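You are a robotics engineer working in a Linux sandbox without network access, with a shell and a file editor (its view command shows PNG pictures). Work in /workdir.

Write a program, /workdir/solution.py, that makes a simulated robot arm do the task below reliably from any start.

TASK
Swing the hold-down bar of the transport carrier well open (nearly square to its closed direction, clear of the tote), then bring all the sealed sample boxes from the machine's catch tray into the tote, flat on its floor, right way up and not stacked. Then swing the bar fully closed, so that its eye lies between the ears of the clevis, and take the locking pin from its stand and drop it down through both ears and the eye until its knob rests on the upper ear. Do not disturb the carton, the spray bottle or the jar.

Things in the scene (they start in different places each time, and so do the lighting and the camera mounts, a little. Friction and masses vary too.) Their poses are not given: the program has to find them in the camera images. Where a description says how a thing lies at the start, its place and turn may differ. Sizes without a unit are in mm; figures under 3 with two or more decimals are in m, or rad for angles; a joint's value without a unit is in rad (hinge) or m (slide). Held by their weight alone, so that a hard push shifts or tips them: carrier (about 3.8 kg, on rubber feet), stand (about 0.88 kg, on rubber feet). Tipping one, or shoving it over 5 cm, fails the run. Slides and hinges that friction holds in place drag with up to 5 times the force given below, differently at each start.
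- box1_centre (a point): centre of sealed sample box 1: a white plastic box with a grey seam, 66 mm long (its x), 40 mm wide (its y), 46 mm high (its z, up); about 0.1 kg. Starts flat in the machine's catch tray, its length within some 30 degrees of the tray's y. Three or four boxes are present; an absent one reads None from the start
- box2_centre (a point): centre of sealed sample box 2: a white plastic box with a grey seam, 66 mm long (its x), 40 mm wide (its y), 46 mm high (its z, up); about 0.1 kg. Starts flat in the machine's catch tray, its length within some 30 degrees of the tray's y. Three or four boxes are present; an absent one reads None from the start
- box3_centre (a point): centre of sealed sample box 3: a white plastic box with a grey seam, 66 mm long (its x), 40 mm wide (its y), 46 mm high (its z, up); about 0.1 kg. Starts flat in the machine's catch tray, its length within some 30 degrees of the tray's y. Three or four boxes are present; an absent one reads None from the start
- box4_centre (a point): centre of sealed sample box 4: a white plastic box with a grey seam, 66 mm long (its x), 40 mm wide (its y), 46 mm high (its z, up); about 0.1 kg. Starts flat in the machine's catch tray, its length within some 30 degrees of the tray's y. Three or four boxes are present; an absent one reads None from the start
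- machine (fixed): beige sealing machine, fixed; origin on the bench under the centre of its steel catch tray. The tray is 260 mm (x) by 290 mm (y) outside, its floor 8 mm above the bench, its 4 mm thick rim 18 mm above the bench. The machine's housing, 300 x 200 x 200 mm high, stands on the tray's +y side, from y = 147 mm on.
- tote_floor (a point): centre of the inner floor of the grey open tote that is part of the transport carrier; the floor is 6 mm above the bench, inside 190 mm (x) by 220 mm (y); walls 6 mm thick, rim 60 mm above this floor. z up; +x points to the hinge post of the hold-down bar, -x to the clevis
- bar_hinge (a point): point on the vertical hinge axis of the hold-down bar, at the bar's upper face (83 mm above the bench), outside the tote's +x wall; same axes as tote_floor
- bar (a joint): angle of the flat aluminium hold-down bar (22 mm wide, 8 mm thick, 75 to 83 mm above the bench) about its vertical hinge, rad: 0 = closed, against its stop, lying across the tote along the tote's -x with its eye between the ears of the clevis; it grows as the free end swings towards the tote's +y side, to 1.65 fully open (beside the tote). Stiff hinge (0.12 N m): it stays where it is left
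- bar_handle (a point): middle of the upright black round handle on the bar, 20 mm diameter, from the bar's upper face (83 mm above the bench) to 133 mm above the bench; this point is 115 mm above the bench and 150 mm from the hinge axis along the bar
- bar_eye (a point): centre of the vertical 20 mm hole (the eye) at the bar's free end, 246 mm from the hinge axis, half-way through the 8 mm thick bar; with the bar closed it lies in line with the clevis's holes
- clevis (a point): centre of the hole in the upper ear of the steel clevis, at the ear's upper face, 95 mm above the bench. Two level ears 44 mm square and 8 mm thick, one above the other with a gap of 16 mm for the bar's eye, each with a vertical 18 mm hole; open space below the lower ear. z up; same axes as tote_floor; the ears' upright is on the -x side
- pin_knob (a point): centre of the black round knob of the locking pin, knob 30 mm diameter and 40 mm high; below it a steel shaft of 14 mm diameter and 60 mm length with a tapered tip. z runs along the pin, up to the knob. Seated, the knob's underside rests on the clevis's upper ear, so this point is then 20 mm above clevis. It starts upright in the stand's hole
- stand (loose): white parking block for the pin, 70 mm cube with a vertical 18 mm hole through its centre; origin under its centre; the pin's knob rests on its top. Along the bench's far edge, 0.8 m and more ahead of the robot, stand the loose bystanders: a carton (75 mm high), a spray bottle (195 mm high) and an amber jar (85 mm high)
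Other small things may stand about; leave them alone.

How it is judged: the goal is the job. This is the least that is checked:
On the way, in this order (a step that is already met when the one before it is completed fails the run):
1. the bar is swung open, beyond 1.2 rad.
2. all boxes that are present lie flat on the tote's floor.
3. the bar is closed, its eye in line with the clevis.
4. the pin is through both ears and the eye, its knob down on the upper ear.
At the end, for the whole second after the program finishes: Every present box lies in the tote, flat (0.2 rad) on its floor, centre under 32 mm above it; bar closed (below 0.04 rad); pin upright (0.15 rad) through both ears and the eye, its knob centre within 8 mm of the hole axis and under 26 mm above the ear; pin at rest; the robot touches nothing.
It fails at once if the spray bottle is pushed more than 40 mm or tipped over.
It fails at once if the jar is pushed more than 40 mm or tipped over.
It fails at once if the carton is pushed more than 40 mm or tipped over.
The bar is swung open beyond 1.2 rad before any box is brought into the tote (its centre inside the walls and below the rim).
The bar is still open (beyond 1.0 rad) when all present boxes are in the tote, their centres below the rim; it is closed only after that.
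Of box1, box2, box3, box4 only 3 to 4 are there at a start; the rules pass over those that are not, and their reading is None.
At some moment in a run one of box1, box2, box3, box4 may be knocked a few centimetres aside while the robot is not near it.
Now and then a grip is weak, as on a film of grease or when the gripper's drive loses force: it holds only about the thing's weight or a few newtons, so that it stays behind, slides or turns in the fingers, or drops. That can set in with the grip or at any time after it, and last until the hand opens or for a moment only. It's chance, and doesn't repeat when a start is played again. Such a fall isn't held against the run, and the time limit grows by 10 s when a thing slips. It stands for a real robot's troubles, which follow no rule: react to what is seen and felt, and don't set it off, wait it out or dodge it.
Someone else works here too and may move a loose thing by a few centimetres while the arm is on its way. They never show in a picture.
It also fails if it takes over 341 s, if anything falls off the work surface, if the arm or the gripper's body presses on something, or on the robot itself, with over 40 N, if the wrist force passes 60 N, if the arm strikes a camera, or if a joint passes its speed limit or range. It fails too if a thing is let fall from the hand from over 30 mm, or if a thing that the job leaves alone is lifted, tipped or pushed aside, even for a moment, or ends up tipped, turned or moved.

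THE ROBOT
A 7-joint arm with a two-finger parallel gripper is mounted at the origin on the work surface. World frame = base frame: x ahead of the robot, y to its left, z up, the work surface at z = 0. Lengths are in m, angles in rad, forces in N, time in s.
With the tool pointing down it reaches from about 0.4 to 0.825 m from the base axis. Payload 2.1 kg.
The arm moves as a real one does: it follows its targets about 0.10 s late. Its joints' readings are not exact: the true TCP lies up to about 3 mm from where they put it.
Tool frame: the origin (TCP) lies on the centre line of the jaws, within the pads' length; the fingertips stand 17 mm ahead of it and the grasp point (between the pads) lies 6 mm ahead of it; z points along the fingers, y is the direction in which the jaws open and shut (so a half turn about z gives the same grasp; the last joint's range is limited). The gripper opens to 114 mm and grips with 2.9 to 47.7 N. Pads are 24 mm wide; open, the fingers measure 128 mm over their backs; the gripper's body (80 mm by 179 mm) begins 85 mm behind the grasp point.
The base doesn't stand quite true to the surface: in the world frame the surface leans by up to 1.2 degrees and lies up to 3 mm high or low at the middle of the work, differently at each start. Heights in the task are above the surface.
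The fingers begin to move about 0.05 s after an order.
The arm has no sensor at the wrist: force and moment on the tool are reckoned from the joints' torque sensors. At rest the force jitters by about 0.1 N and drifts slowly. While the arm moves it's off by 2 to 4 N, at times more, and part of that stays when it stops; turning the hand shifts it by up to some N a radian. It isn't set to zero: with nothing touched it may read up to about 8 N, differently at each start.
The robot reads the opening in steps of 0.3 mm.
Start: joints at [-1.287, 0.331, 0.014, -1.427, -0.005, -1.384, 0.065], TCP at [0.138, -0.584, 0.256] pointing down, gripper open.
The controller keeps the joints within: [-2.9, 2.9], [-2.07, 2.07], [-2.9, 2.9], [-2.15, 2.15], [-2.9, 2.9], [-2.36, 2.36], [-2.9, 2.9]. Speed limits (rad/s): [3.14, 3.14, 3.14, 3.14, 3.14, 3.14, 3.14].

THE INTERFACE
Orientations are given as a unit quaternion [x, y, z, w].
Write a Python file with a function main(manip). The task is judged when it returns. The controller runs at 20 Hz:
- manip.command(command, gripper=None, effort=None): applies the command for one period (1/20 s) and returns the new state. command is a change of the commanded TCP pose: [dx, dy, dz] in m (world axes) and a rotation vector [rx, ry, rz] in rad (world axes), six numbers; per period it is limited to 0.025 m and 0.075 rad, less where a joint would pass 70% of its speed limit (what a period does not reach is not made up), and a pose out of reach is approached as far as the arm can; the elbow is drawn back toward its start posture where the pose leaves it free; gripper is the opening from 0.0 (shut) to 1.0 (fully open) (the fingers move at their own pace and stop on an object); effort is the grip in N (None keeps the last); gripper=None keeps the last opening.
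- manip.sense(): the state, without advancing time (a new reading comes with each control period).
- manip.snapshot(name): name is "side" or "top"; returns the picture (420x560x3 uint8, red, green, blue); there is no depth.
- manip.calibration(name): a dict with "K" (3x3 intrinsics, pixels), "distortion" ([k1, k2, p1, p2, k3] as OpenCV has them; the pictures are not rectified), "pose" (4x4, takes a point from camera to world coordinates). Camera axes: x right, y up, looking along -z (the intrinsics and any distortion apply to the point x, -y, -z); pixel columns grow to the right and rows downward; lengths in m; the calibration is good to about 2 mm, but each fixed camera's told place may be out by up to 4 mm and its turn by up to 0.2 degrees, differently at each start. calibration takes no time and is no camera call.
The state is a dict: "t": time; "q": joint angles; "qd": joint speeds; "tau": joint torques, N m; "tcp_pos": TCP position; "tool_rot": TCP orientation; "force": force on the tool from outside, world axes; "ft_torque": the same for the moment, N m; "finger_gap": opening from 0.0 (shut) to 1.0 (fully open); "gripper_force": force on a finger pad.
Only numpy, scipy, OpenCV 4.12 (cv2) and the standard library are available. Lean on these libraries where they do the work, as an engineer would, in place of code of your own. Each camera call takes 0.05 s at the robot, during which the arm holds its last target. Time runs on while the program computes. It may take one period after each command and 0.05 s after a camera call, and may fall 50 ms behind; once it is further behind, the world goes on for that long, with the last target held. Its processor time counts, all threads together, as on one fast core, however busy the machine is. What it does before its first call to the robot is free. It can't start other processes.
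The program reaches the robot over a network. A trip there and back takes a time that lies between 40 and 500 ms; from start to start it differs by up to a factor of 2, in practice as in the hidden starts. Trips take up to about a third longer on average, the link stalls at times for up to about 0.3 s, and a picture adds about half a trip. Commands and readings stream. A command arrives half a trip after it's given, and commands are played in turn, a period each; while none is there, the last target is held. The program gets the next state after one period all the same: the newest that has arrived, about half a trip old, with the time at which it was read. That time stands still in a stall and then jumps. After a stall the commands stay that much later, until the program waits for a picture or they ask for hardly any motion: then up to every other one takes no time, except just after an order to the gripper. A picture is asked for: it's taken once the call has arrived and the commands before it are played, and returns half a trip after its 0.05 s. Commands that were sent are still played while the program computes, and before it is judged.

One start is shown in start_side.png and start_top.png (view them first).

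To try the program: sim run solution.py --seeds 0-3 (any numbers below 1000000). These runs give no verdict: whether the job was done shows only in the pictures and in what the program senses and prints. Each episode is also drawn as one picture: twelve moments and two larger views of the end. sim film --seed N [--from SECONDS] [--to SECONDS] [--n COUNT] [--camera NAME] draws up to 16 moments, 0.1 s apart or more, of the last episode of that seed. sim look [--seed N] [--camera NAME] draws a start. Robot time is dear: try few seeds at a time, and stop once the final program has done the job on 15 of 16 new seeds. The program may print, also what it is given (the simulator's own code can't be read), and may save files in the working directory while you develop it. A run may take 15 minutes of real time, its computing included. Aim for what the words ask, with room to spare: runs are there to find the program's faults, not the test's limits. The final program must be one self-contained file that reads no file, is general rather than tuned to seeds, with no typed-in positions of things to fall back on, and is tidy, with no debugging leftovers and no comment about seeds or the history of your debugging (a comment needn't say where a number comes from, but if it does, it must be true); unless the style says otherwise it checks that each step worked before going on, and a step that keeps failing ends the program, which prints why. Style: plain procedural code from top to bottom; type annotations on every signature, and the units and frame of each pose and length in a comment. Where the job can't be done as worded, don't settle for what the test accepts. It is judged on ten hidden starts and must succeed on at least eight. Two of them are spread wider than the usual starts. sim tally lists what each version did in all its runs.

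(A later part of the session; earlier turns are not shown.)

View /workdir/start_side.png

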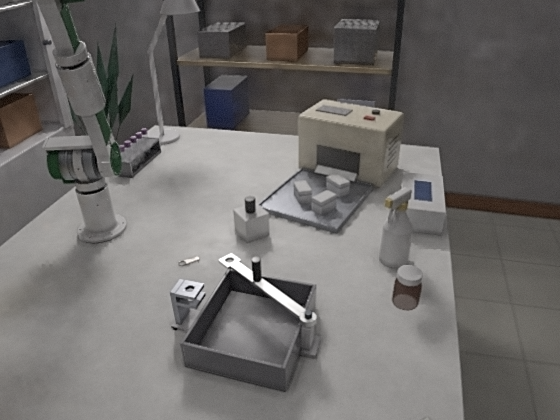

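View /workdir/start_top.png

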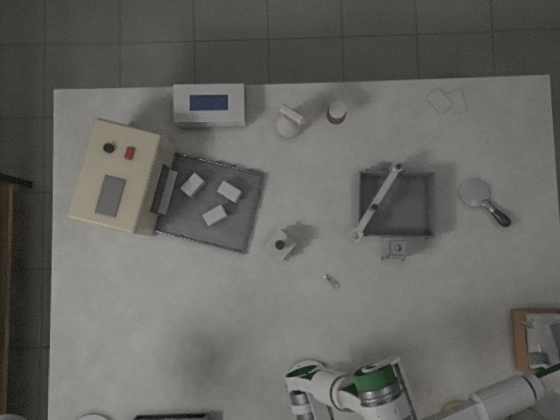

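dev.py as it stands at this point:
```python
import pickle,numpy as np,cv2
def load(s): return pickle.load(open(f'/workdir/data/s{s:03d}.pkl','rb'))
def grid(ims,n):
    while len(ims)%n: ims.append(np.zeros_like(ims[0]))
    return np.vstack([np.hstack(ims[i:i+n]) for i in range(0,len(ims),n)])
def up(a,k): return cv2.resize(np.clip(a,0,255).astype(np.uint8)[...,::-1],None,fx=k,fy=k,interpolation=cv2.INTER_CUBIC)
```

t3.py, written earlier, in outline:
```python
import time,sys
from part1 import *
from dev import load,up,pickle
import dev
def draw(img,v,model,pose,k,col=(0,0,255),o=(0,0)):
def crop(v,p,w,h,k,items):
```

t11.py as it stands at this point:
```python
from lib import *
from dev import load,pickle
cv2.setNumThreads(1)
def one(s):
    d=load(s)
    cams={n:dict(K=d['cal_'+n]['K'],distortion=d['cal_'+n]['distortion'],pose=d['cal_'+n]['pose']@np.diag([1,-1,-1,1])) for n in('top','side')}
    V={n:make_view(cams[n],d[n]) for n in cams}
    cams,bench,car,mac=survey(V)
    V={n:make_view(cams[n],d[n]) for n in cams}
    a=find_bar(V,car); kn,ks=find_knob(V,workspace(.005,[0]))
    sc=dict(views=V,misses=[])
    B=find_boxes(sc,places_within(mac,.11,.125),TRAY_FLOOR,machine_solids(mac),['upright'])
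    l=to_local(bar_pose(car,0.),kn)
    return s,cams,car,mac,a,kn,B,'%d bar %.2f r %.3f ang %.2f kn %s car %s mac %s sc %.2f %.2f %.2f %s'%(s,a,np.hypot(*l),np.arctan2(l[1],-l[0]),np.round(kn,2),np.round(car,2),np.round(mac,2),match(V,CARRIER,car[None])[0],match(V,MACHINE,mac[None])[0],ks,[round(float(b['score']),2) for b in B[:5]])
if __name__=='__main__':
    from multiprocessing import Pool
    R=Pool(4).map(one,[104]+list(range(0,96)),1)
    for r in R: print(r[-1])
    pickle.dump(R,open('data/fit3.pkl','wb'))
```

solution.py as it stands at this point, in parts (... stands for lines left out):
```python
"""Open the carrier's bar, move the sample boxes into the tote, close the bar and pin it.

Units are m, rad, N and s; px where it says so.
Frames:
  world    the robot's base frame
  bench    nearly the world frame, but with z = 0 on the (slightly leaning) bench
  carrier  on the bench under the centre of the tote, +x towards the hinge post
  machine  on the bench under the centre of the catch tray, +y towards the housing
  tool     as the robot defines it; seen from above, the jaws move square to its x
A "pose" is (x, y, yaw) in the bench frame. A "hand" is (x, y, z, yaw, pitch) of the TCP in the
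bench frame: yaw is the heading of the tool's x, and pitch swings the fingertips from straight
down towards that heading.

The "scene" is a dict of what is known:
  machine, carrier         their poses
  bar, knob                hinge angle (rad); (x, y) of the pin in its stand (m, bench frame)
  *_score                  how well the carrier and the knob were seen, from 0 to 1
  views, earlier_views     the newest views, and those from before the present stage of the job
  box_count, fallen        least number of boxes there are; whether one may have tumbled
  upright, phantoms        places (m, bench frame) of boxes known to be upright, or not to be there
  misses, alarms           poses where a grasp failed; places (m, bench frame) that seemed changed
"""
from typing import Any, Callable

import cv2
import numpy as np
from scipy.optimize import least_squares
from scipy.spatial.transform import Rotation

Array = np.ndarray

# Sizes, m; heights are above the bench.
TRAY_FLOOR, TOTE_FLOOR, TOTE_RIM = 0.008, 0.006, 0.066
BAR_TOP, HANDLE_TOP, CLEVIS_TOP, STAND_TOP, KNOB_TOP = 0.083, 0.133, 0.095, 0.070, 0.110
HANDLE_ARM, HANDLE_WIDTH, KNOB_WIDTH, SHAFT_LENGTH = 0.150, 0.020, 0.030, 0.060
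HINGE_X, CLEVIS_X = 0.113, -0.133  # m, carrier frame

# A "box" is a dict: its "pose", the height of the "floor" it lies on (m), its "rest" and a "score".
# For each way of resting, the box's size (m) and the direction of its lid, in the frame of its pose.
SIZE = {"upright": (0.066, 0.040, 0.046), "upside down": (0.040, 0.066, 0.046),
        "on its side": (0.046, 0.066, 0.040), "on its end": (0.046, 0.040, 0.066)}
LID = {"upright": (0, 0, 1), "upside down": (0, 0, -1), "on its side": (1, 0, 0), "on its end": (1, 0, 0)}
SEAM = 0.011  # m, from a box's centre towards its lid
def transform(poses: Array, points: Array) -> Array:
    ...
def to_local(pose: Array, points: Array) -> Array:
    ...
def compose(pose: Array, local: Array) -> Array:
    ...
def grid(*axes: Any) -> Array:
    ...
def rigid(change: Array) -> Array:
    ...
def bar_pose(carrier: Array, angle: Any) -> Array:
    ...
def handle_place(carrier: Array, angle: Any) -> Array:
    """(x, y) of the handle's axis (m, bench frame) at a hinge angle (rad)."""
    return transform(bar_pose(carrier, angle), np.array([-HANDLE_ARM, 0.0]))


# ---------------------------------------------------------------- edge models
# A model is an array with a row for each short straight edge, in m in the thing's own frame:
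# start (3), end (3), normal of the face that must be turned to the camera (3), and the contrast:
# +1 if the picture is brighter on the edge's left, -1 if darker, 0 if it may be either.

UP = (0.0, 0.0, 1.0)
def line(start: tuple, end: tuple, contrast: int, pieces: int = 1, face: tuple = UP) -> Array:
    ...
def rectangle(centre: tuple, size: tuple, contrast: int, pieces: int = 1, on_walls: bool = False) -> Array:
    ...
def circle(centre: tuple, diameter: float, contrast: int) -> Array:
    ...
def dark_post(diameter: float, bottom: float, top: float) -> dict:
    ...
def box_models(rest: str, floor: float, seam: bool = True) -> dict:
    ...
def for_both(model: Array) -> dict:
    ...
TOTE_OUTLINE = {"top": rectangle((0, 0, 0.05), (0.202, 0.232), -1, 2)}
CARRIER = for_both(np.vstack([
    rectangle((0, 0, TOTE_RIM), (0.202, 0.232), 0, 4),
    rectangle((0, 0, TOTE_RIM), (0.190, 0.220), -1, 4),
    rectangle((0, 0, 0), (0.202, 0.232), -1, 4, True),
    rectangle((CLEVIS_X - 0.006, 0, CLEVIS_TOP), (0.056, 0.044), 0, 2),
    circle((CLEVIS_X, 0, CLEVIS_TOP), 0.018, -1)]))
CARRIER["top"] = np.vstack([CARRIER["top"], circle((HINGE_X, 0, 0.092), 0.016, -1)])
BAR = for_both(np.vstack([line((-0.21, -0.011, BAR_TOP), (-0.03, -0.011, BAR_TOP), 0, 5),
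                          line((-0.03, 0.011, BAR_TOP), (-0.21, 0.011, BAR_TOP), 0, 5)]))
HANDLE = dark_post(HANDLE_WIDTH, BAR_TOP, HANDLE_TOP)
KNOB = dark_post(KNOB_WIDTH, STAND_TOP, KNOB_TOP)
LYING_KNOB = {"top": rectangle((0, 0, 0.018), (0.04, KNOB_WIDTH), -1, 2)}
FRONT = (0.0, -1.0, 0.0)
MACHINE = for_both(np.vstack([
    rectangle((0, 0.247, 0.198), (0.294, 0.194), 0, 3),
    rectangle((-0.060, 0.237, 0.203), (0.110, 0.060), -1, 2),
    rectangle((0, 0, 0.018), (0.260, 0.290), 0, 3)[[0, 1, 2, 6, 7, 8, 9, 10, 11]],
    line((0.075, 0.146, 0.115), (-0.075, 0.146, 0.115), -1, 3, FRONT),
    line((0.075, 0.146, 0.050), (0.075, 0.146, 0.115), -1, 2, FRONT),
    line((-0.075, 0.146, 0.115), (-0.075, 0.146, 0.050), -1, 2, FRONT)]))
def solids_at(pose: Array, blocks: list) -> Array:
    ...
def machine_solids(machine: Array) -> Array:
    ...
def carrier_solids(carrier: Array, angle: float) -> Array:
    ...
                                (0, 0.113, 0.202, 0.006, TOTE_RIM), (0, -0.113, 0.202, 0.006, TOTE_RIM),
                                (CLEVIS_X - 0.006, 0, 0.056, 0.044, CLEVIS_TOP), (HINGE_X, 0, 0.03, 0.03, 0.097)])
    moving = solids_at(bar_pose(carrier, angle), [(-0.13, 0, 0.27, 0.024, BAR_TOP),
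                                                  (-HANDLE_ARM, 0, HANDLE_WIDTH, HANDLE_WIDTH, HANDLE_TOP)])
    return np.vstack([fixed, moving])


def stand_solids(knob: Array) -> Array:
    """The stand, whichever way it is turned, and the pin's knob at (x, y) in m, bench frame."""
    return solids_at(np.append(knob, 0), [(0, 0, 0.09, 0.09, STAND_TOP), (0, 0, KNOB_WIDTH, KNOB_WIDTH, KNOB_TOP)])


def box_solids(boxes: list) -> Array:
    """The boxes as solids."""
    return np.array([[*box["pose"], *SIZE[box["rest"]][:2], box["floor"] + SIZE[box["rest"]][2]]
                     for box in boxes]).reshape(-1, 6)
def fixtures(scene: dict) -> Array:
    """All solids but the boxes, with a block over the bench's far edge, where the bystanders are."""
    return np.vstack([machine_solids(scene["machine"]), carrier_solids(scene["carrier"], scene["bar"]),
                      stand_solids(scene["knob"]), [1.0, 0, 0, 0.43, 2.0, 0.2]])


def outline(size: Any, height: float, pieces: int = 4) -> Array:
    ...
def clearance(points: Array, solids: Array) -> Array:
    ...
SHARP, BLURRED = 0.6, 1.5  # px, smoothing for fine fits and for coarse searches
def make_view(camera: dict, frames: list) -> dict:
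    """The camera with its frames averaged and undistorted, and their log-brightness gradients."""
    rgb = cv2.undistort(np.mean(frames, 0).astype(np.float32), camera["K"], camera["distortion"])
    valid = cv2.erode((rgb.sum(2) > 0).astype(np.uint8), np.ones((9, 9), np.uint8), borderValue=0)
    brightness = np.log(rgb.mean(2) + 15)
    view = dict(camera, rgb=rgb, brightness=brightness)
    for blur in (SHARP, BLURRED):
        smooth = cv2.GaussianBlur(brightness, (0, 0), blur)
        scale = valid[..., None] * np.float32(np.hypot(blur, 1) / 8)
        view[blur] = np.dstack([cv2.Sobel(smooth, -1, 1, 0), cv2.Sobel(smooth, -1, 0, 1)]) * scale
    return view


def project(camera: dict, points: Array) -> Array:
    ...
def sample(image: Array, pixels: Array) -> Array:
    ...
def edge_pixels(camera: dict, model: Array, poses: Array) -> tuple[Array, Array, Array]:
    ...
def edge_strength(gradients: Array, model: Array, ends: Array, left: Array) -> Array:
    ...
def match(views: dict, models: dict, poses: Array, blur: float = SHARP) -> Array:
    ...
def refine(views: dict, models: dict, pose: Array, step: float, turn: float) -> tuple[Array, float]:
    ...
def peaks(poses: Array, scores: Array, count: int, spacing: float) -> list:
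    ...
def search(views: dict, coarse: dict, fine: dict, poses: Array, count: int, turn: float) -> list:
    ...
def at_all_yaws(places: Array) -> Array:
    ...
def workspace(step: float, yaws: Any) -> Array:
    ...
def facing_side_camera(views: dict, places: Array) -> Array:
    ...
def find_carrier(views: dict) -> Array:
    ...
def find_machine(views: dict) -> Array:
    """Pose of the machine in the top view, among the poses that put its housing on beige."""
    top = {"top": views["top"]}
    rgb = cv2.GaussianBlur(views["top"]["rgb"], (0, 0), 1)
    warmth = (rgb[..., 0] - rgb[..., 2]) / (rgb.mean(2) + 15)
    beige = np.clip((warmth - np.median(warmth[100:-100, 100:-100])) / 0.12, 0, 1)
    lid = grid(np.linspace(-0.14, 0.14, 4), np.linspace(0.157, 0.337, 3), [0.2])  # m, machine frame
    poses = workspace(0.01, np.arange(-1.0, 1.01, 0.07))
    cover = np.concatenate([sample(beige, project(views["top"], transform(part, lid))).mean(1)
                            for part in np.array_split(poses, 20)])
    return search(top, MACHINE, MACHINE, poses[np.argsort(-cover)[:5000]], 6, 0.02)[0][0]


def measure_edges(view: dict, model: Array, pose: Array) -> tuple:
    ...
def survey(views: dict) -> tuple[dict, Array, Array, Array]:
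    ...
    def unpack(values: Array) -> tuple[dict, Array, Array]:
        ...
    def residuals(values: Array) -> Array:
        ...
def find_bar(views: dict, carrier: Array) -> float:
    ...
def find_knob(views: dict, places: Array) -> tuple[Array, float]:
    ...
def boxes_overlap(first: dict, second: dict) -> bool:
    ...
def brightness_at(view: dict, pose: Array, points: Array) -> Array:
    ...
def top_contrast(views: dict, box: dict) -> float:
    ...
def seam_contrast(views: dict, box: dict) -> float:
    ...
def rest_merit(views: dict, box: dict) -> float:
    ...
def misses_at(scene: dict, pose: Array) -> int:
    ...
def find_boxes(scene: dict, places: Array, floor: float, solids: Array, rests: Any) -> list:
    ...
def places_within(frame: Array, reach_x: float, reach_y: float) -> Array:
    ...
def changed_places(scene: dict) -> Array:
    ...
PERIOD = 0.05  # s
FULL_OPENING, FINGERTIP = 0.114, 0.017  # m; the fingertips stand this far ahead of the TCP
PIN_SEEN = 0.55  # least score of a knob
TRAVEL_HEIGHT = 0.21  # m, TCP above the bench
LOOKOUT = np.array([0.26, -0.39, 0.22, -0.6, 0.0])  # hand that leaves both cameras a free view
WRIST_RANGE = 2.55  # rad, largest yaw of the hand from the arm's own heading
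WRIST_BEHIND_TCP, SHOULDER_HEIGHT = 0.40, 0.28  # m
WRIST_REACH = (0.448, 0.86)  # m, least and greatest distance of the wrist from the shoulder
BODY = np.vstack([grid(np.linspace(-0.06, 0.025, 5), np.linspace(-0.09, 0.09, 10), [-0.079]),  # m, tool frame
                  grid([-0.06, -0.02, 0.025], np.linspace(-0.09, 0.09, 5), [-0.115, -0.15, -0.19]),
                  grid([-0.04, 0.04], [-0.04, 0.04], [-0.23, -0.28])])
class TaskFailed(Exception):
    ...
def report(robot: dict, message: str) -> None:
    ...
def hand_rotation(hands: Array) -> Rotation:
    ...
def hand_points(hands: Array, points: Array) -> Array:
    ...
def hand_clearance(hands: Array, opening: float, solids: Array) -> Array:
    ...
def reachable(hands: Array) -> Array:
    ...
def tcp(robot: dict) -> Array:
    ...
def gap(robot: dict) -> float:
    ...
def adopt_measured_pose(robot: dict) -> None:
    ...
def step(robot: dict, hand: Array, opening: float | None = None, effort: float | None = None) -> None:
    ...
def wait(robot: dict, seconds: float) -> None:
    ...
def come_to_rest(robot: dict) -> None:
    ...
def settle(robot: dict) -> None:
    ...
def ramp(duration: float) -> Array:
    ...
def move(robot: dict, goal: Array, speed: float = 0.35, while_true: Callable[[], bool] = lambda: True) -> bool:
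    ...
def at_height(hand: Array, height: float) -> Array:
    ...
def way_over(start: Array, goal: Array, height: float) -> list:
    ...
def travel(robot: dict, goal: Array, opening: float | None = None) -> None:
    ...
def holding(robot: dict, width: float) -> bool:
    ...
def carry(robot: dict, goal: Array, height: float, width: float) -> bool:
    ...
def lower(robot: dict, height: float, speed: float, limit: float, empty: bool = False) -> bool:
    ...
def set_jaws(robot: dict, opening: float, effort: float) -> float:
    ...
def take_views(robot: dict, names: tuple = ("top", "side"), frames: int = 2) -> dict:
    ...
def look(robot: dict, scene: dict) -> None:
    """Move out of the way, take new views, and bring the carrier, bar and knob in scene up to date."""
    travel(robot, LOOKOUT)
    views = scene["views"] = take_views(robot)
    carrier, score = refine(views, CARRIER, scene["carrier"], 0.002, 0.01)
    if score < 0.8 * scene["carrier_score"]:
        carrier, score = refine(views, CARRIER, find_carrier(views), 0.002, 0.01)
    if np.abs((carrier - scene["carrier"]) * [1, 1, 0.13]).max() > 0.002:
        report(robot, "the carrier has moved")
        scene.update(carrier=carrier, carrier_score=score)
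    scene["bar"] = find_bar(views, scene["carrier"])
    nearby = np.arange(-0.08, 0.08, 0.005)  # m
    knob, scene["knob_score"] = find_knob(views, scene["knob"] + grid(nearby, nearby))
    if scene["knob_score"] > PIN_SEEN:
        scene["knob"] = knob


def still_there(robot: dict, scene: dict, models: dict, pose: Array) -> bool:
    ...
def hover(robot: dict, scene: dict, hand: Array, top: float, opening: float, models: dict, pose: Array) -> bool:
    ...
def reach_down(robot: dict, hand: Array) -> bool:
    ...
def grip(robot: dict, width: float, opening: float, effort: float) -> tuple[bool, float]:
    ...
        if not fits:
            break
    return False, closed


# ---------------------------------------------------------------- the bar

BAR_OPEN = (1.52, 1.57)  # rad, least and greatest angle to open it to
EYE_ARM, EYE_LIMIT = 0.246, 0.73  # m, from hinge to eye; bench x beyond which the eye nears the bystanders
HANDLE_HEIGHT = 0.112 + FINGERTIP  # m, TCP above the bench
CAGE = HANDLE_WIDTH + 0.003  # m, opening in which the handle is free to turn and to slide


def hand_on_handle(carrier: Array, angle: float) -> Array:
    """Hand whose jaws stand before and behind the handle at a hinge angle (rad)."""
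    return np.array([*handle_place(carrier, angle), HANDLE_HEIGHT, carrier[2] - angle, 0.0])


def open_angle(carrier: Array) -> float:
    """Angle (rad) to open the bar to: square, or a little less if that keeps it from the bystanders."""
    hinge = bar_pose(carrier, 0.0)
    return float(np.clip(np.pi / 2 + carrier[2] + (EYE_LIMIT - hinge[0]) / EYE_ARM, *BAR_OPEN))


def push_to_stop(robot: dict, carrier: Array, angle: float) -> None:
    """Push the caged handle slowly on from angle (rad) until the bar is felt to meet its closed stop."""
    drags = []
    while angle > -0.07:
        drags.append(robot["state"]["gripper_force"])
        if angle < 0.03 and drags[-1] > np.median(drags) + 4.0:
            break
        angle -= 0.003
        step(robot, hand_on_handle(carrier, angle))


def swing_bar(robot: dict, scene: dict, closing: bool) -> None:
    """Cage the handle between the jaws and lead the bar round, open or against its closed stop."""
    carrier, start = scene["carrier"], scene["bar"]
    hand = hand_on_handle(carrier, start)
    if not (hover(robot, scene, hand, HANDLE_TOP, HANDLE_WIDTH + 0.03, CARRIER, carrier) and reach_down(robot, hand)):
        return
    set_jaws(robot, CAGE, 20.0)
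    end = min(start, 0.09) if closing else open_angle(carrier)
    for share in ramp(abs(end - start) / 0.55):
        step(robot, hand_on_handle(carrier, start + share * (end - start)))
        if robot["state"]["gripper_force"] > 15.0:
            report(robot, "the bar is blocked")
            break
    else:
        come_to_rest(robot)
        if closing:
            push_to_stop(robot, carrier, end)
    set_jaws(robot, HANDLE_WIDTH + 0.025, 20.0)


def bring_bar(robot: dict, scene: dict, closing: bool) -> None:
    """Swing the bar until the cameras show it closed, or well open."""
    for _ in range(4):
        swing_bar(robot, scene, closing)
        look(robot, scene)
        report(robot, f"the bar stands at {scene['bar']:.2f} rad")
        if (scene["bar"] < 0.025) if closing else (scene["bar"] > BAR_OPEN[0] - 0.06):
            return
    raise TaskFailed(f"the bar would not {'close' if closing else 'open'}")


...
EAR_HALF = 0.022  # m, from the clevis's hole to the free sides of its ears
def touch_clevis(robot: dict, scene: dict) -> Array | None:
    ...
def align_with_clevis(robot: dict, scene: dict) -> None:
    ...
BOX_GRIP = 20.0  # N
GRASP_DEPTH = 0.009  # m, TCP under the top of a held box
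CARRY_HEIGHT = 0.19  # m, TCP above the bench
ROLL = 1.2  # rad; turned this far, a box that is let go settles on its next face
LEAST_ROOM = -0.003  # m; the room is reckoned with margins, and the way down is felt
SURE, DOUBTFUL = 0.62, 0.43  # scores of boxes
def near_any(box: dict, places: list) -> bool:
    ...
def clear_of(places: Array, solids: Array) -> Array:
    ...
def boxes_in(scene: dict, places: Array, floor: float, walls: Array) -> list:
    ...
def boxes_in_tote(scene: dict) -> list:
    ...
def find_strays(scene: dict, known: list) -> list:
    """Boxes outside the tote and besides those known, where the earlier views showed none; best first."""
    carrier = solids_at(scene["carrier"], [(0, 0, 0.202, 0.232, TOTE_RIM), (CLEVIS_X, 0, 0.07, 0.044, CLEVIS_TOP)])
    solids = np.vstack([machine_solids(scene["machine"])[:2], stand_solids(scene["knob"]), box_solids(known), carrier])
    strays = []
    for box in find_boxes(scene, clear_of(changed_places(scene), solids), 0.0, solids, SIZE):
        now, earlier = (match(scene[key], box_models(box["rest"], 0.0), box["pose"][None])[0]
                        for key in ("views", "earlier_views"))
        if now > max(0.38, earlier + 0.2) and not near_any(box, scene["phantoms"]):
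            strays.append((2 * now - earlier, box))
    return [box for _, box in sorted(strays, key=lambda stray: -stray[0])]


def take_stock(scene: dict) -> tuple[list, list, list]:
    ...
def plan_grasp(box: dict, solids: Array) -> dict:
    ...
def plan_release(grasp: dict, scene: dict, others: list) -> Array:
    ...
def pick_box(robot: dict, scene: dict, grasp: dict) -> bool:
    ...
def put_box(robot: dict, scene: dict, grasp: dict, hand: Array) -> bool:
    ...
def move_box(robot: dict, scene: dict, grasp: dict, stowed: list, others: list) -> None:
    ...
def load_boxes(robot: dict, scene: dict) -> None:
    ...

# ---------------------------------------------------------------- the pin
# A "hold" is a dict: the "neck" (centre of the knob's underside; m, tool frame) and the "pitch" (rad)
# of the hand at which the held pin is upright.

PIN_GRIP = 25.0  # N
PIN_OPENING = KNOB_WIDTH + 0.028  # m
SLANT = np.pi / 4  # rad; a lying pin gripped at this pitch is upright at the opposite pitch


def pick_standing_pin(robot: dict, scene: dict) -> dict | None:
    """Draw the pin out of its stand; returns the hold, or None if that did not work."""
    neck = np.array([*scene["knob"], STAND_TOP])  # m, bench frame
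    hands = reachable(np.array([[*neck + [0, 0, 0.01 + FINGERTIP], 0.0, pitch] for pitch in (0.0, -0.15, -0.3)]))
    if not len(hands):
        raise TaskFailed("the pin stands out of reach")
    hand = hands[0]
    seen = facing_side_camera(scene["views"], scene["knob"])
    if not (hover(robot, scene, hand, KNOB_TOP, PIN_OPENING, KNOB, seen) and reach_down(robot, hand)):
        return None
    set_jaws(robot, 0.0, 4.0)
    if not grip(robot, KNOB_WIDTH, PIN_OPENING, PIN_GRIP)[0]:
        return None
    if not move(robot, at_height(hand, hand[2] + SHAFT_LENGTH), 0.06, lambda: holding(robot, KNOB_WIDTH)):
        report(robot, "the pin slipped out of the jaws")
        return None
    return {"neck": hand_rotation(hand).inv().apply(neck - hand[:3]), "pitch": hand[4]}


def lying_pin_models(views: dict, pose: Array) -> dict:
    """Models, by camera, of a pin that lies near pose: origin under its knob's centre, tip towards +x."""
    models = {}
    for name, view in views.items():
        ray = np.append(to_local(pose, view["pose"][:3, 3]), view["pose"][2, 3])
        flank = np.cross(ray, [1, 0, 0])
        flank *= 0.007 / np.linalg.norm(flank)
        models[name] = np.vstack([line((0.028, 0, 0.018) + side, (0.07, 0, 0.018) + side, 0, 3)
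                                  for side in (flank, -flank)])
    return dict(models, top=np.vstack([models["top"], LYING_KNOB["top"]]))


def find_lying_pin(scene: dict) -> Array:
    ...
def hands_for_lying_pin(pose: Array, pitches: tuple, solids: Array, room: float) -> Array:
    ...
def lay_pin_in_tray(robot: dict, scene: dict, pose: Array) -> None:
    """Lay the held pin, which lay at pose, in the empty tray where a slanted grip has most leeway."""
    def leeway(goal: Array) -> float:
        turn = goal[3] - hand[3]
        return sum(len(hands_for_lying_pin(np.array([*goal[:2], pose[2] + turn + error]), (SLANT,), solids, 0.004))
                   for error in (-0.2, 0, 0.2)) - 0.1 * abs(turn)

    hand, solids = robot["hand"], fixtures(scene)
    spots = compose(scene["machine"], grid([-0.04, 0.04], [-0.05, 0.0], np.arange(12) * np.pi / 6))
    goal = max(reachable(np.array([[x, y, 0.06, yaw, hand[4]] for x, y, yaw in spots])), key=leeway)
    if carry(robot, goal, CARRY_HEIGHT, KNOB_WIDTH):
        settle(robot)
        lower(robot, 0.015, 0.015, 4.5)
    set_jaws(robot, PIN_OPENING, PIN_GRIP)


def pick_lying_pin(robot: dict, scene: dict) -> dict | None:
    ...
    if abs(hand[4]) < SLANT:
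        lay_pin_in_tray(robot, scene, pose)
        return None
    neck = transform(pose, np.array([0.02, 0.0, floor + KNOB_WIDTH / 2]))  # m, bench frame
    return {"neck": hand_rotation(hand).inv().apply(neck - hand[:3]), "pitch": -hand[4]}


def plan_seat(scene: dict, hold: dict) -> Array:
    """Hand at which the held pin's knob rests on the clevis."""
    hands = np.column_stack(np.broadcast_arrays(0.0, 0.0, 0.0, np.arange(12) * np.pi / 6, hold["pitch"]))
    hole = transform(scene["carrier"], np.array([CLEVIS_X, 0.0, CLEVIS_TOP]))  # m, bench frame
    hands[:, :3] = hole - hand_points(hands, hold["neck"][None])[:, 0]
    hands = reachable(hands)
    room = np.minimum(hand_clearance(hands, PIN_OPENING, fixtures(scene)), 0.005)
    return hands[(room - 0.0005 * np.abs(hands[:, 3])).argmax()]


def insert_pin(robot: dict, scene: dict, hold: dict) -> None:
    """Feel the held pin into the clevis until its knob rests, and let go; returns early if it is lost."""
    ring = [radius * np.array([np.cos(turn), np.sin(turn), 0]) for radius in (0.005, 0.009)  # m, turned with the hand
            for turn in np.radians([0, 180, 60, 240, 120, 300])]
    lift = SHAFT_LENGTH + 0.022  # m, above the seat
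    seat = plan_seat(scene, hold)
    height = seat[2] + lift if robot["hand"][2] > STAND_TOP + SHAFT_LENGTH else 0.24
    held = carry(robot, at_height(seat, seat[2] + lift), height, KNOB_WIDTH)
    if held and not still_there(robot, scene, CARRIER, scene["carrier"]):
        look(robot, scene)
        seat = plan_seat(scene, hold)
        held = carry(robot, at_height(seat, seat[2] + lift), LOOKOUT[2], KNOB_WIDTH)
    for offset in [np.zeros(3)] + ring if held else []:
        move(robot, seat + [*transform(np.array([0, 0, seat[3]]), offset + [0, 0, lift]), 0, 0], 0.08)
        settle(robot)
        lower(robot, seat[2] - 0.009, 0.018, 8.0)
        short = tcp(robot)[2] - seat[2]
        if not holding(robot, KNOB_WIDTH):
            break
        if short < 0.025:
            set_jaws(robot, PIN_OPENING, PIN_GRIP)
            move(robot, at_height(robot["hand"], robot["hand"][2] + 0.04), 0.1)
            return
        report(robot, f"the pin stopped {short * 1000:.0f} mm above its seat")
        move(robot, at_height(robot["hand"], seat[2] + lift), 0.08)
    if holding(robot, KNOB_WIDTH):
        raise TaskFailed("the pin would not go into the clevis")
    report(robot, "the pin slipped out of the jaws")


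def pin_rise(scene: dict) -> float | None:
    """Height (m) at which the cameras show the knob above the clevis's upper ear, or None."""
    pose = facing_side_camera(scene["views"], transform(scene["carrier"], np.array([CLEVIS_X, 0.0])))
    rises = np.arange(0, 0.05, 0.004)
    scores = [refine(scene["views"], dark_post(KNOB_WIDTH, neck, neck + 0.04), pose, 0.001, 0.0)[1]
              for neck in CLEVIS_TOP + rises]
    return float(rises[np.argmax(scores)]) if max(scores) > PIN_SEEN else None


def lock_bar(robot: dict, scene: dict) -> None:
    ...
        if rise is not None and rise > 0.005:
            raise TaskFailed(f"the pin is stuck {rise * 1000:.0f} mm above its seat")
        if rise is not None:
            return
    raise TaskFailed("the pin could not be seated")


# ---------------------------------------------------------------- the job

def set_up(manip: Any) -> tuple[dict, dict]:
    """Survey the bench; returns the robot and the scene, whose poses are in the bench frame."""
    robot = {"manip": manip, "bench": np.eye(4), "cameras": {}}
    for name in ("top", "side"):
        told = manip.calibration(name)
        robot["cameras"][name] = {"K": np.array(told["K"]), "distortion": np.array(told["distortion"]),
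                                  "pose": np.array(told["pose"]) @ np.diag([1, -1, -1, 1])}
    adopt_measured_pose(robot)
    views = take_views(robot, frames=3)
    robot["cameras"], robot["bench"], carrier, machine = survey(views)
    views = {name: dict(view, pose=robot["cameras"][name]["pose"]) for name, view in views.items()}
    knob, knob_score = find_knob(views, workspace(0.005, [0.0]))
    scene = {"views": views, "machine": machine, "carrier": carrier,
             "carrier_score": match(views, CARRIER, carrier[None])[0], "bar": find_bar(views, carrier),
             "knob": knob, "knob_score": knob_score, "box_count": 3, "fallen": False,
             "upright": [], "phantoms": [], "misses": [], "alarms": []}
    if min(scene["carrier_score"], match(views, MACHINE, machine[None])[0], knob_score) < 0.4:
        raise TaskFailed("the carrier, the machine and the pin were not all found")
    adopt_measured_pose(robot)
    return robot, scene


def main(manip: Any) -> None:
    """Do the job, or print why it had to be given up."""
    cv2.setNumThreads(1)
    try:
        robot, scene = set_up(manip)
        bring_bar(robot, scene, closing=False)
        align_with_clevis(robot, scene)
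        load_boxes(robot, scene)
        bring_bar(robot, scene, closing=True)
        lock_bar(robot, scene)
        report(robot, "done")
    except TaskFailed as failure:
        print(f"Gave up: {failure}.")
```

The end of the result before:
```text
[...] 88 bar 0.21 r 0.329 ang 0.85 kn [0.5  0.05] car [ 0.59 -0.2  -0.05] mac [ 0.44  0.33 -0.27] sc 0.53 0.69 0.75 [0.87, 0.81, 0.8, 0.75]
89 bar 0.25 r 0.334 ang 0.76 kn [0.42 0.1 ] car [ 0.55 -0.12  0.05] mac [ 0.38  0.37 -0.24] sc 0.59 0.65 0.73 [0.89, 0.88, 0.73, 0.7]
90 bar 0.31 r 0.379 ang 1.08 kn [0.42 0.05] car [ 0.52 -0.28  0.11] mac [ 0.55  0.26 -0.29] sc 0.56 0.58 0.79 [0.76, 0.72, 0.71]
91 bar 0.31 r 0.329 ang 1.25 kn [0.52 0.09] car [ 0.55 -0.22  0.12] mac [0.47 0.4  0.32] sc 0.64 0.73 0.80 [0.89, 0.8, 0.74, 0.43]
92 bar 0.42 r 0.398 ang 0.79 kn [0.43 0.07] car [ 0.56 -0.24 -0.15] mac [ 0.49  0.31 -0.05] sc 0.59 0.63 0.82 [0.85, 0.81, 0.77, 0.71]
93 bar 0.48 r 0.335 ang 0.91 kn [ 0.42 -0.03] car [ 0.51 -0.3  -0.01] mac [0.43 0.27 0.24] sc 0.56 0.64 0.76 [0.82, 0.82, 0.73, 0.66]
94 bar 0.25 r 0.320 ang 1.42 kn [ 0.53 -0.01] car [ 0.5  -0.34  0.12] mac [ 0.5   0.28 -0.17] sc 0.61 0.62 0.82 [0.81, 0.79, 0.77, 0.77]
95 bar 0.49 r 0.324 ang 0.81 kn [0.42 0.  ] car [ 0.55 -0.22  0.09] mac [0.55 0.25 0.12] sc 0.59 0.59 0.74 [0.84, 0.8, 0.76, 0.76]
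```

```bash
cd /workdir && python3 - <<'F'
from lib import *
from dev import *
R={r[0]:r for r in pickle.load(open('data/fit3.pkl','rb'))}
rows=[]
for s in (104,53):
    _,cams,car,mac,a,kn,B,_=R[s]; d=load(s); ims=[]
    for n in cams:
        v=make_view(cams[n],d[n]); c=np.int32(project(v,np.array([*kn,.09])))
        im=up(v['rgb'][c[1]-70:c[1]+70,c[0]-100:c[0]+100]*1.3,3); cv2.circle(im,(300,210),3,(0,0,255),-1); ims.append(im)
    rows.append(np.hstack(ims))
cv2.imwrite('o.png',np.vstack(rows))
F
```

View /workdir/o.png

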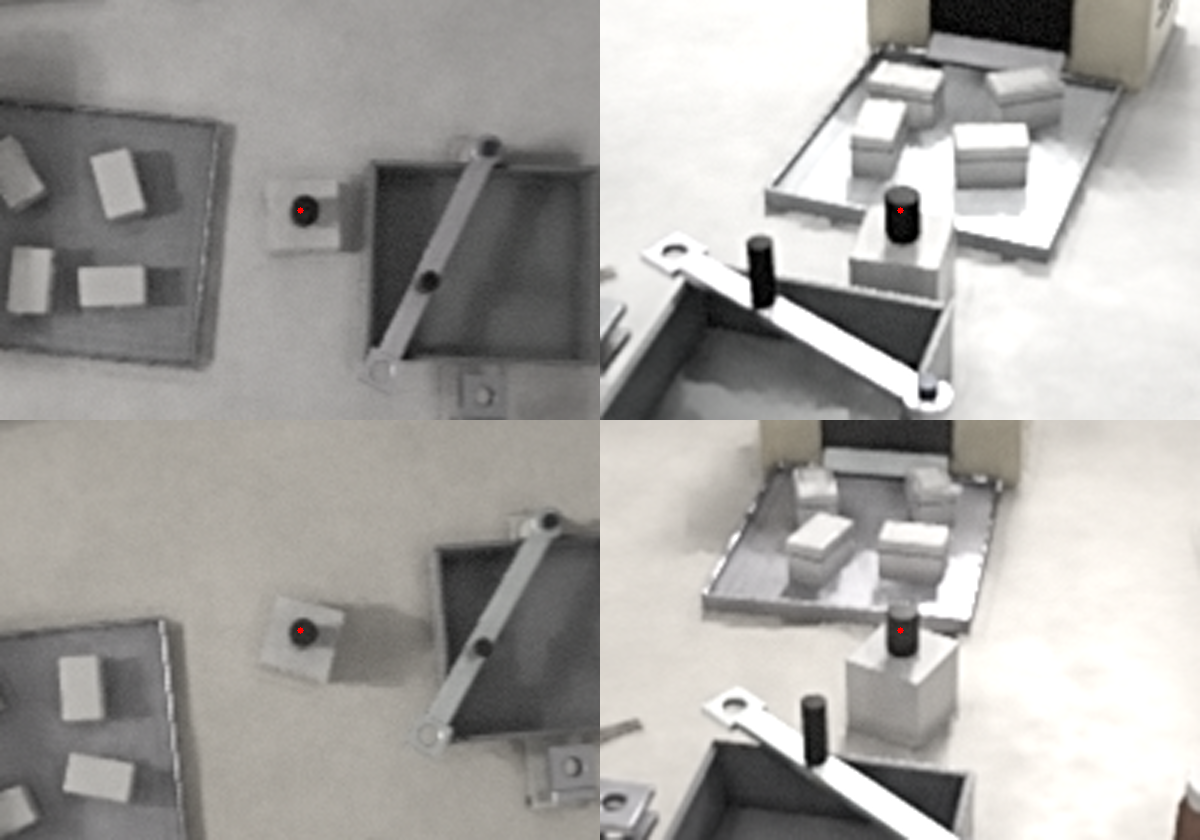

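```bash
cd /workdir && python3 - <<'F'
from t3 import *
R={r[0]:r for r in pickle.load(open('data/fit3.pkl','rb'))}
rows=[]
for s in (104,53,86):
    _,cams,car,mac,a,kn,B,_=R[s]; d=load(s)
    V={n:make_view(cams[n],d[n]) for n in cams}
    p=facing_side_camera(V,kn)
    print(s,[np.round(refine({n:V[n]},KNOB,p,.002,0)[0][:2]-kn,4) for n in V],[round(refine({n:V[n]},KNOB,p,.002,0)[1],2) for n in V])
    print([round(refine(V,dark_post(.03,.07+r,.11+r),p,.001,0)[1],2) for r in np.arange(-.012,.0121,.004)])
    rows.append(np.hstack([crop(V[n],[*kn,.09],40,40,8,[(KNOB[n],p,(0,255,0))]) for n in V]+[crop(V[n],[*car[:2],.05],160,160,2,[(CARRIER[n],car,(0,0,255))]) for n in V]))
cv2.imwrite('o.png',np.vstack(rows))
F
```

View /workdir/o.png

```text
104 [array([-0.0005,  0.0005]), array([ 0.0028, -0.0023])] [0.88, 0.29]
[0.49, 0.56, 0.58, 0.58, 0.54, 0.48, 0.46]
53 [array([-0.0015,  0.0008]), array([ 0.0005, -0.0013])] [0.84, 0.64]
[0.73, 0.71, 0.72, 0.73, 0.73, 0.7, 0.58]
86 [array([0.0015, 0.    ]), array([-0.001 ,  0.0023])] [0.79, 0.64]
[0.68, 0.62, 0.65, 0.7, 0.7, 0.66, 0.58]
```

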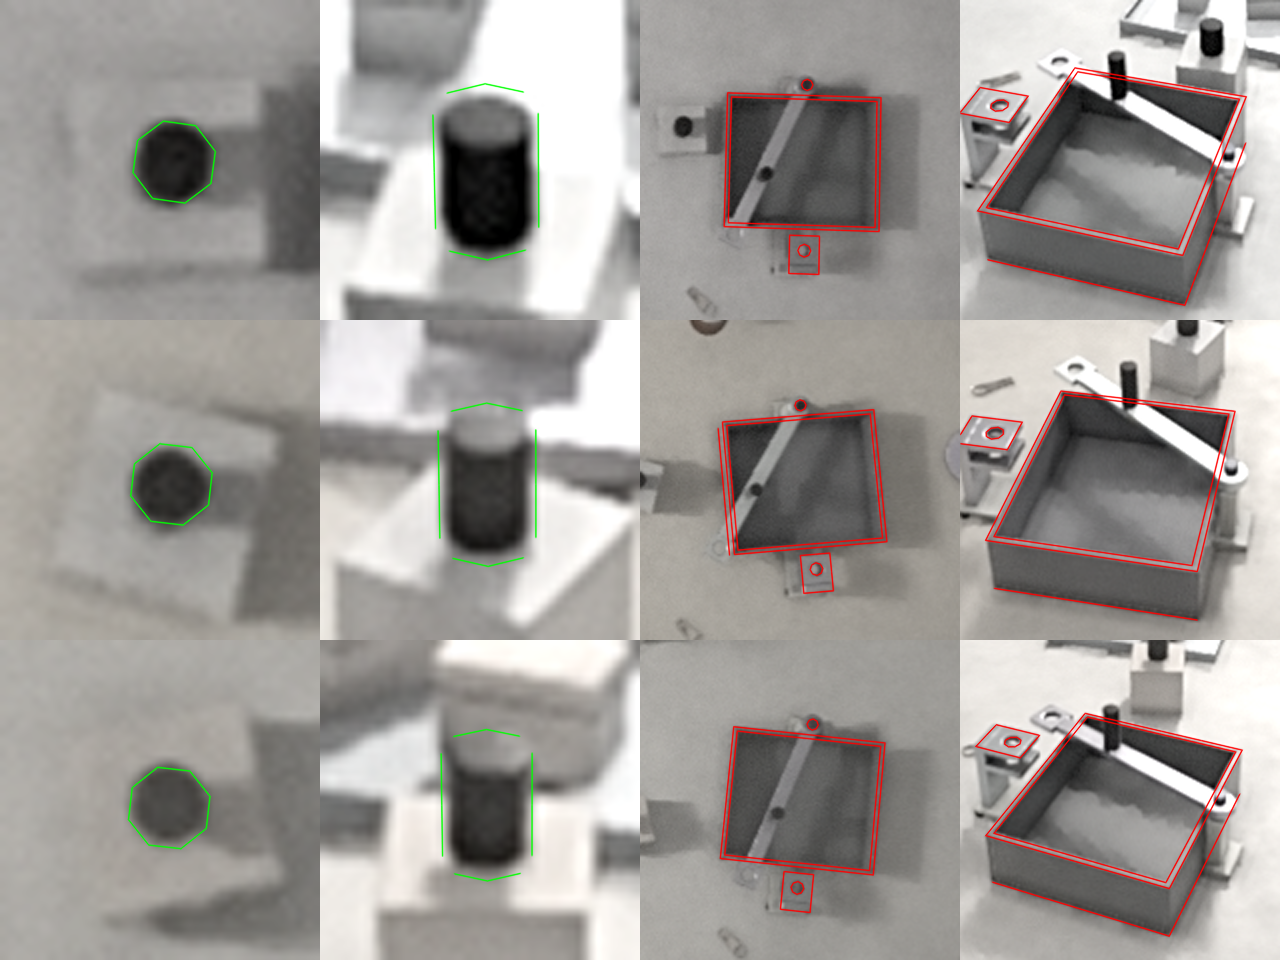

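```bash
cd /workdir && cp solution.py solution_v12.bak && python3 - <<'F'
def sub(path, pairs):
    s=open(path).read()
    for a,b in pairs:
        assert s.count(a)==1,(a,s.count(a))
        s=s.replace(a,b)
    open(path,'w').write(s)
def between(path,a,b,new):
    s=open(path).read(); assert s.count(a)==1,a
    i=s.index(a); j=s.index(b,i) if b else len(s)
    open(path,'w').write(s[:i]+new+s[j:])
sub('part1.py',[
('''    rgb = cv2.undistort(np.mean(frames, 0).astype(np.float32), camera["K"], camera["distortion"])
    valid = cv2.erode((rgb.sum(2) > 0).astype(np.uint8), np.ones((9, 9), np.uint8), borderValue=0)
    brightness = np.log(rgb.mean(2) + 15)
''','''    rgb = cv2.undistort(np.mean(frames, 0).astype(np.float32) + 15, camera["K"], camera["distortion"])
    valid = cv2.erode((rgb[..., 0] > 0).astype(np.uint8), np.ones((9, 9), np.uint8), borderValue=0)
    brightness = np.log(np.maximum(rgb.mean(2), 15))
'''),
('''    """The camera with its frames averaged and undistorted, and their log-brightness gradients."""
''','''    """The camera with its frames averaged and undistorted, and their log-brightness gradients.

    Black is raised to 15 grey levels, which damps its noise and tells it from the empty border.
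    """
'''),
('(rgb.mean(2) + 15)\n    beige','np.maximum(rgb.mean(2), 15)\n    beige'),
('''  bar, knob                hinge angle (rad); (x, y) of the pin in its stand (m, bench frame)
  *_score                  how well the carrier and the knob were seen, from 0 to 1
''','''  carrier_score            how well the carrier was seen, from 0 to 1
  bar                      hinge angle (rad)
  stand, pin_in            (x, y) of the stand's hole (m, bench frame); "stand" or "clevis"
'''),
('''def stand_solids(knob: Array) -> Array:
    """The stand, whichever way it is turned, and the pin's knob at (x, y) in m, bench frame."""
    return solids_at(np.append(knob, 0), [(0, 0, 0.09, 0.09, STAND_TOP), (0, 0, KNOB_WIDTH, KNOB_WIDTH, KNOB_TOP)])
''','''def pin_solids(scene: dict) -> Array:
    """The stand, whichever way it is turned, and the pin's knob."""
    x, y, neck = hole(scene, scene["pin_in"])
    return np.array([[*scene["stand"], 0, 0.09, 0.09, STAND_TOP], [x, y, 0, KNOB_WIDTH, KNOB_WIDTH, neck + KNOB_HEIGHT]])
'''),
('stand_solids(scene["knob"]), [1.0','pin_solids(scene), [1.0'),
('''BAR_TOP, HANDLE_TOP, CLEVIS_TOP, STAND_TOP, KNOB_TOP = 0.083, 0.133, 0.095, 0.070, 0.110
HANDLE_ARM, HANDLE_WIDTH, KNOB_WIDTH, SHAFT_LENGTH = 0.150, 0.020, 0.030, 0.060
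''','''BAR_TOP, HANDLE_TOP, CLEVIS_TOP, STAND_TOP = 0.083, 0.133, 0.095, 0.070
HANDLE_ARM, HANDLE_WIDTH, KNOB_WIDTH, KNOB_HEIGHT, SHAFT_LENGTH = 0.150, 0.020, 0.030, 0.040, 0.060
'''),
('dark_post(KNOB_WIDTH, STAND_TOP, KNOB_TOP)','dark_post(KNOB_WIDTH, STAND_TOP, STAND_TOP + KNOB_HEIGHT)'),
('(0.04, KNOB_WIDTH), -1, 2)','(KNOB_HEIGHT, KNOB_WIDTH), -1, 2)'),
('''    return transform(bar_pose(carrier, angle), np.array([-HANDLE_ARM, 0.0]))
''','''    return transform(bar_pose(carrier, angle), np.array([-HANDLE_ARM, 0.0]))


def hole(scene: dict, name: str) -> Array:
    """Centre (m, bench frame) of the top of the hole in the "stand" or in the "clevis"."""
    if name == "stand":
        return np.array([*scene["stand"], STAND_TOP])
    return transform(scene["carrier"], np.array([CLEVIS_X, 0.0, CLEVIS_TOP]))
'''),
('''"""Open the carrier's bar, move the sample boxes into the tote, close the bar and pin it.
''','''"""Open the carrier's bar, move the sample boxes into the tote, close the bar and pin it.

Where the pin in its stand is in the way of the bar, it is parked in the clevis while the bar is open.
'''),
])
sub('part2.py',[
('''    nearby = np.arange(-0.08, 0.08, 0.005)  # m
    knob, scene["knob_score"] = find_knob(views, scene["knob"] + grid(nearby, nearby))
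    if scene["knob_score"] > PIN_SEEN:
        scene["knob"] = knob
''','''    if scene["pin_in"] == "stand":
        nearby = np.arange(-0.08, 0.08, 0.005)  # m
        stand, score = find_knob(views, scene["stand"] + grid(nearby, nearby))
        if score > PIN_SEEN:
            scene["stand"] = stand
'''),
('the carrier, bar and knob in scene','the carrier, bar and stand in scene'),
('stand_solids(scene["knob"]), box_solids(known)','pin_solids(scene), box_solids(known)'),
('''BAR_OPEN = (1.52, 1.57)  # rad, least and greatest angle to open it to
''','''BAR_OPEN = (1.52, 1.57)  # rad, least and greatest angle to open it to
BAR_AJAR = 0.42  # rad; clear of the clevis, and short of a stand beside the tote
BAR_SWEEP = 0.295  # m from the hinge; a knob any nearer is within the bar's reach
'''),
('''def swing_bar(robot: dict, scene: dict, closing: bool) -> None:
    """Cage the handle between the jaws and lead the bar round, open or against its closed stop."""
    carrier, start = scene["carrier"], scene["bar"]
''','''def swing_bar(robot: dict, scene: dict, goal: float) -> None:
    """Cage the handle between the jaws and lead the bar round to goal (rad), or for 0 against its stop."""
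    carrier, start, closing = scene["carrier"], scene["bar"], goal == 0
'''),
('if closing else open_angle(carrier)','if closing else goal'),
])
between('part2.py','def open_angle','def push_to_stop','''def pin_blocks_bar(scene: dict) -> bool:
    """Whether the opening bar would meet the pin's knob. It passes over the empty stand."""
    x, y = to_local(bar_pose(scene["carrier"], 0.0), scene["stand"])  # m, from the hinge
    return scene["pin_in"] == "stand" and np.hypot(x, y) < BAR_SWEEP and 0 < np.arctan2(y, -x) < BAR_OPEN[1] + 0.25


def bar_goal(scene: dict, position: str) -> float:
    """Hinge angle (rad) for "closed", "ajar" or "open".

    Open is square, or a little less if that keeps the bar from the bystanders, but only ajar as
    long as the pin is in the way.
    """
    if position == "closed":
        return 0.0
    if position == "ajar" or pin_blocks_bar(scene):
        return BAR_AJAR
    hinge = bar_pose(scene["carrier"], 0.0)
    return float(np.clip(np.pi / 2 + hinge[2] + (EYE_LIMIT - hinge[0]) / EYE_ARM, *BAR_OPEN))


''')
between('part2.py','def bring_bar','# -------','''def bring_bar(robot: dict, scene: dict, position: str) -> None:
    """Swing the bar until the cameras show it "closed", "ajar" or "open"."""
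    for _ in range(4):
        swing_bar(robot, scene, bar_goal(scene, position))
        look(robot, scene)
        report(robot, f"the bar stands at {scene['bar']:.2f} rad")
        error = scene["bar"] - bar_goal(scene, position)
        if -0.07 < error < (0.025 if position == "closed" else 0.07):
            return
    raise TaskFailed(f"the bar could not be brought {position}")


''')
between('part2.py','def pick_standing_pin','def lying_pin_models','''def knob_models(neck: float) -> dict:
    """Models, by camera, of the upright knob with its underside at a height of neck (m)."""
    return dark_post(KNOB_WIDTH, neck, neck + KNOB_HEIGHT)


def best_pin_hand(scene: dict, hands: Array) -> Array:
    """Of hands, the reachable one that has room to open and is turned least."""
    hands = reachable(hands)
    if not len(hands):
        raise TaskFailed("the pin or its hole is out of reach")
    room = np.minimum(hand_clearance(hands, PIN_OPENING, fixtures(scene)), 0.005)
    return hands[(room - 0.0005 * np.abs(hands[:, 3]) - 0.01 * np.abs(hands[:, 4])).argmax()]


def pick_standing_pin(robot: dict, scene: dict) -> dict | None:
    """Draw the pin out of the hole it is in; returns the hold, or None if that did not work."""
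    neck = hole(scene, scene["pin_in"])
    hand = best_pin_hand(scene, grid(*(neck + [0, 0, 0.01 + FINGERTIP])[:, None], PIN_YAWS, [0.0, -0.15, -0.3]))
    seen, top = facing_side_camera(scene["views"], neck), neck[2] + KNOB_HEIGHT
    if not (hover(robot, scene, hand, top, PIN_OPENING, knob_models(neck[2]), seen) and reach_down(robot, hand)):
        return None
    set_jaws(robot, 0.0, 4.0)
    if not grip(robot, KNOB_WIDTH, PIN_OPENING, PIN_GRIP)[0]:
        return None
    if not move(robot, at_height(hand, hand[2] + SHAFT_LENGTH), 0.06, lambda: holding(robot, KNOB_WIDTH)):
        report(robot, "the pin slipped out of the jaws")
        return None
    return {"neck": hand_rotation(hand).inv().apply(neck - hand[:3]), "pitch": hand[4]}


''')
sub('part2.py',[('''SLANT = np.pi / 4''','''PIN_YAWS = np.arange(12) * np.pi / 6  # rad, bench frame
PIN_CARRY_HEIGHT = 0.24  # m, TCP above the bench; the pin's tip then clears the bar's handle
SLANT = np.pi / 4'''),
('[-0.05, 0.0], np.arange(12) * np.pi / 6))','[-0.05, 0.0], PIN_YAWS))'),
('''    hand, solids = robot["hand"], fixtures(scene)
''','''    hand, solids = robot["hand"], fixtures(scene)
''')])
between('part2.py','def plan_seat','    for offset in [np.zeros(3)]','''def plan_seat(scene: dict, hold: dict, goal: str) -> Array:
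    """Hand at which the held pin's knob rests on goal, the "stand" or the "clevis"."""
    hands = grid([0.0], [0.0], [0.0], PIN_YAWS, [hold["pitch"]])
    hands[:, :3] = hole(scene, goal) - hand_points(hands, hold["neck"][None])[:, 0]
    return best_pin_hand(scene, hands)


def insert_pin(robot: dict, scene: dict, hold: dict, goal: str) -> None:
    """Feel the held pin into goal's hole until its knob rests, and let go; returns early if it is lost."""
    ring = [radius * np.array([np.cos(turn), np.sin(turn), 0]) for radius in (0.005, 0.009)  # m, turned with the hand
            for turn in np.radians([0, 180, 60, 240, 120, 300])]
    lift = SHAFT_LENGTH + 0.022  # m, above the seat
    seat = plan_seat(scene, hold, goal)
    free_way = scene["bar"] < 0.1 and robot["hand"][2] > STAND_TOP + SHAFT_LENGTH
    held = carry(robot, at_height(seat, seat[2] + lift), seat[2] + lift if free_way else PIN_CARRY_HEIGHT, KNOB_WIDTH)
    if held and goal == "clevis" and not still_there(robot, scene, CARRIER, scene["carrier"]):
        look(robot, scene)
        seat = plan_seat(scene, hold, goal)
        held = carry(robot, at_height(seat, seat[2] + lift), LOOKOUT[2], KNOB_WIDTH)
''')
sub('part2.py',[('raise TaskFailed("the pin would not go into the clevis")','raise TaskFailed(f"the pin would not go into the {goal}")')])
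between('part2.py','def pin_rise','# ---------------------------------------------------------------- the job','''def pin_rise(scene: dict, name: str) -> float | None:
    """Height (m) at which the cameras show the knob above the "stand" or the "clevis", or None."""
    neck, rises = hole(scene, name), np.arange(0, 0.05, 0.004)
    pose = facing_side_camera(scene["views"], neck)
    scores = [refine(scene["views"], knob_models(neck[2] + rise), pose, 0.001, 0.0)[1] for rise in rises]
    print("   seated", name, np.round(scores, 2)) #DBG
    return float(rises[np.argmax(scores)]) if max(scores) > PIN_SEEN else None


def move_pin(robot: dict, scene: dict, goal: str) -> None:
    """Fetch and insert the pin until the cameras show its knob down on goal, the "stand" or the "clevis"."""
    scene["earlier_views"] = scene["views"]
    for _ in range(6):
        standing = pin_rise(scene, scene["pin_in"]) is not None
        hold = pick_standing_pin(robot, scene) if standing else pick_lying_pin(robot, scene)
        if hold is not None:
            insert_pin(robot, scene, hold, goal)
        look(robot, scene)
        rise = pin_rise(scene, goal)
        if rise is not None:
            if rise > (0.005 if goal == "clevis" else 0.012):
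                raise TaskFailed(f"the pin is stuck {rise * 1000:.0f} mm above its seat")
            report(robot, f"the pin is in the {goal}")
            scene["pin_in"] = goal
            return
    raise TaskFailed(f"the pin could not be put in the {goal}")


''')
sub('part2.py',[
('knob, knob_score = find_knob','stand, knob_score = find_knob'),
('"knob": knob, "knob_score": knob_score, "box','"stand": stand, "pin_in": "stand", "box'),
('''        bring_bar(robot, scene, closing=False)
        align_with_clevis(robot, scene)
        load_boxes(robot, scene)
        bring_bar(robot, scene, closing=True)
        lock_bar(robot, scene)
''','''        bring_bar(robot, scene, "open")
        align_with_clevis(robot, scene)
        if scene["bar"] < 2 * BAR_AJAR:  # the pin is in the way
            move_pin(robot, scene, "clevis")
            bring_bar(robot, scene, "open")
        load_boxes(robot, scene)
        if scene["pin_in"] == "clevis":
            bring_bar(robot, scene, "ajar")
            move_pin(robot, scene, "stand")
        bring_bar(robot, scene, "closed")
        move_pin(robot, scene, "clevis")
''')])
F
cat part1.py part2.py > lib.py; grep -n '"knob\|KNOB_TOP\|stand_solids\|open_angle' lib.py; awk 'length>120 && !/#DBG/{print FNR": "length}' lib.py; cp data/fit3.pkl data/fit3_old.pkl; python3 t11.py > t11.log; python3 - <<'F'
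import pickle,numpy as np
A=pickle.load(open('data/fit3_old.pkl','rb'));B=pickle.load(open('data/fit3.pkl','rb'))
for a,b in zip(A,B):
    if a[-1]!=b[-1]: print(a[-1][-62:],'\n  ',b[-1])
F
```

```text
209: 121
55  0.19 -0.1 ] sc 0.56 0.66 0.57 [0.9, 0.9, 0.88, 0.81, 0.39] 
   104 bar 0.42 r 0.195 ang 1.21 kn [ 0.57 -0.05] car [ 0.52 -0.23 -0.02] mac [ 0.55  0.19 -0.1 ] sc 0.56 0.66 0.86 [0.9, 0.9, 0.88, 0.81, 0.4]
44 0.42 0.6 ] sc 0.54 0.68 0.78 [0.84, 0.83, 0.66, 0.64, 0.43] 
   24 bar 0.46 r 0.361 ang 0.76 kn [0.45 0.15] car [ 0.57 -0.11 -0.11] mac [0.44 0.42 0.6 ] sc 0.54 0.68 0.78 [0.84, 0.83, 0.66, 0.64, 0.43]
 [ 0.44  0.34 -0.22] sc 0.59 0.71 0.81 [0.86, 0.86, 0.77, 0.4] 
   61 bar 0.20 r 0.356 ang 1.45 kn [0.56 0.05] car [ 0.53 -0.31  0.13] mac [ 0.44  0.34 -0.22] sc 0.59 0.71 0.81 [0.86, 0.86, 0.77, 0.4]
  0.25 -0.45] sc 0.60 0.68 0.81 [0.89, 0.81, 0.81, 0.73, 0.35] 
   68 bar 0.41 r 0.351 ang 0.67 kn [0.44 0.01] car [ 0.6  -0.21  0.01] mac [ 0.52  0.25 -0.45] sc 0.60 0.68 0.81 [0.89, 0.81, 0.81, 0.73, 0.35]
```

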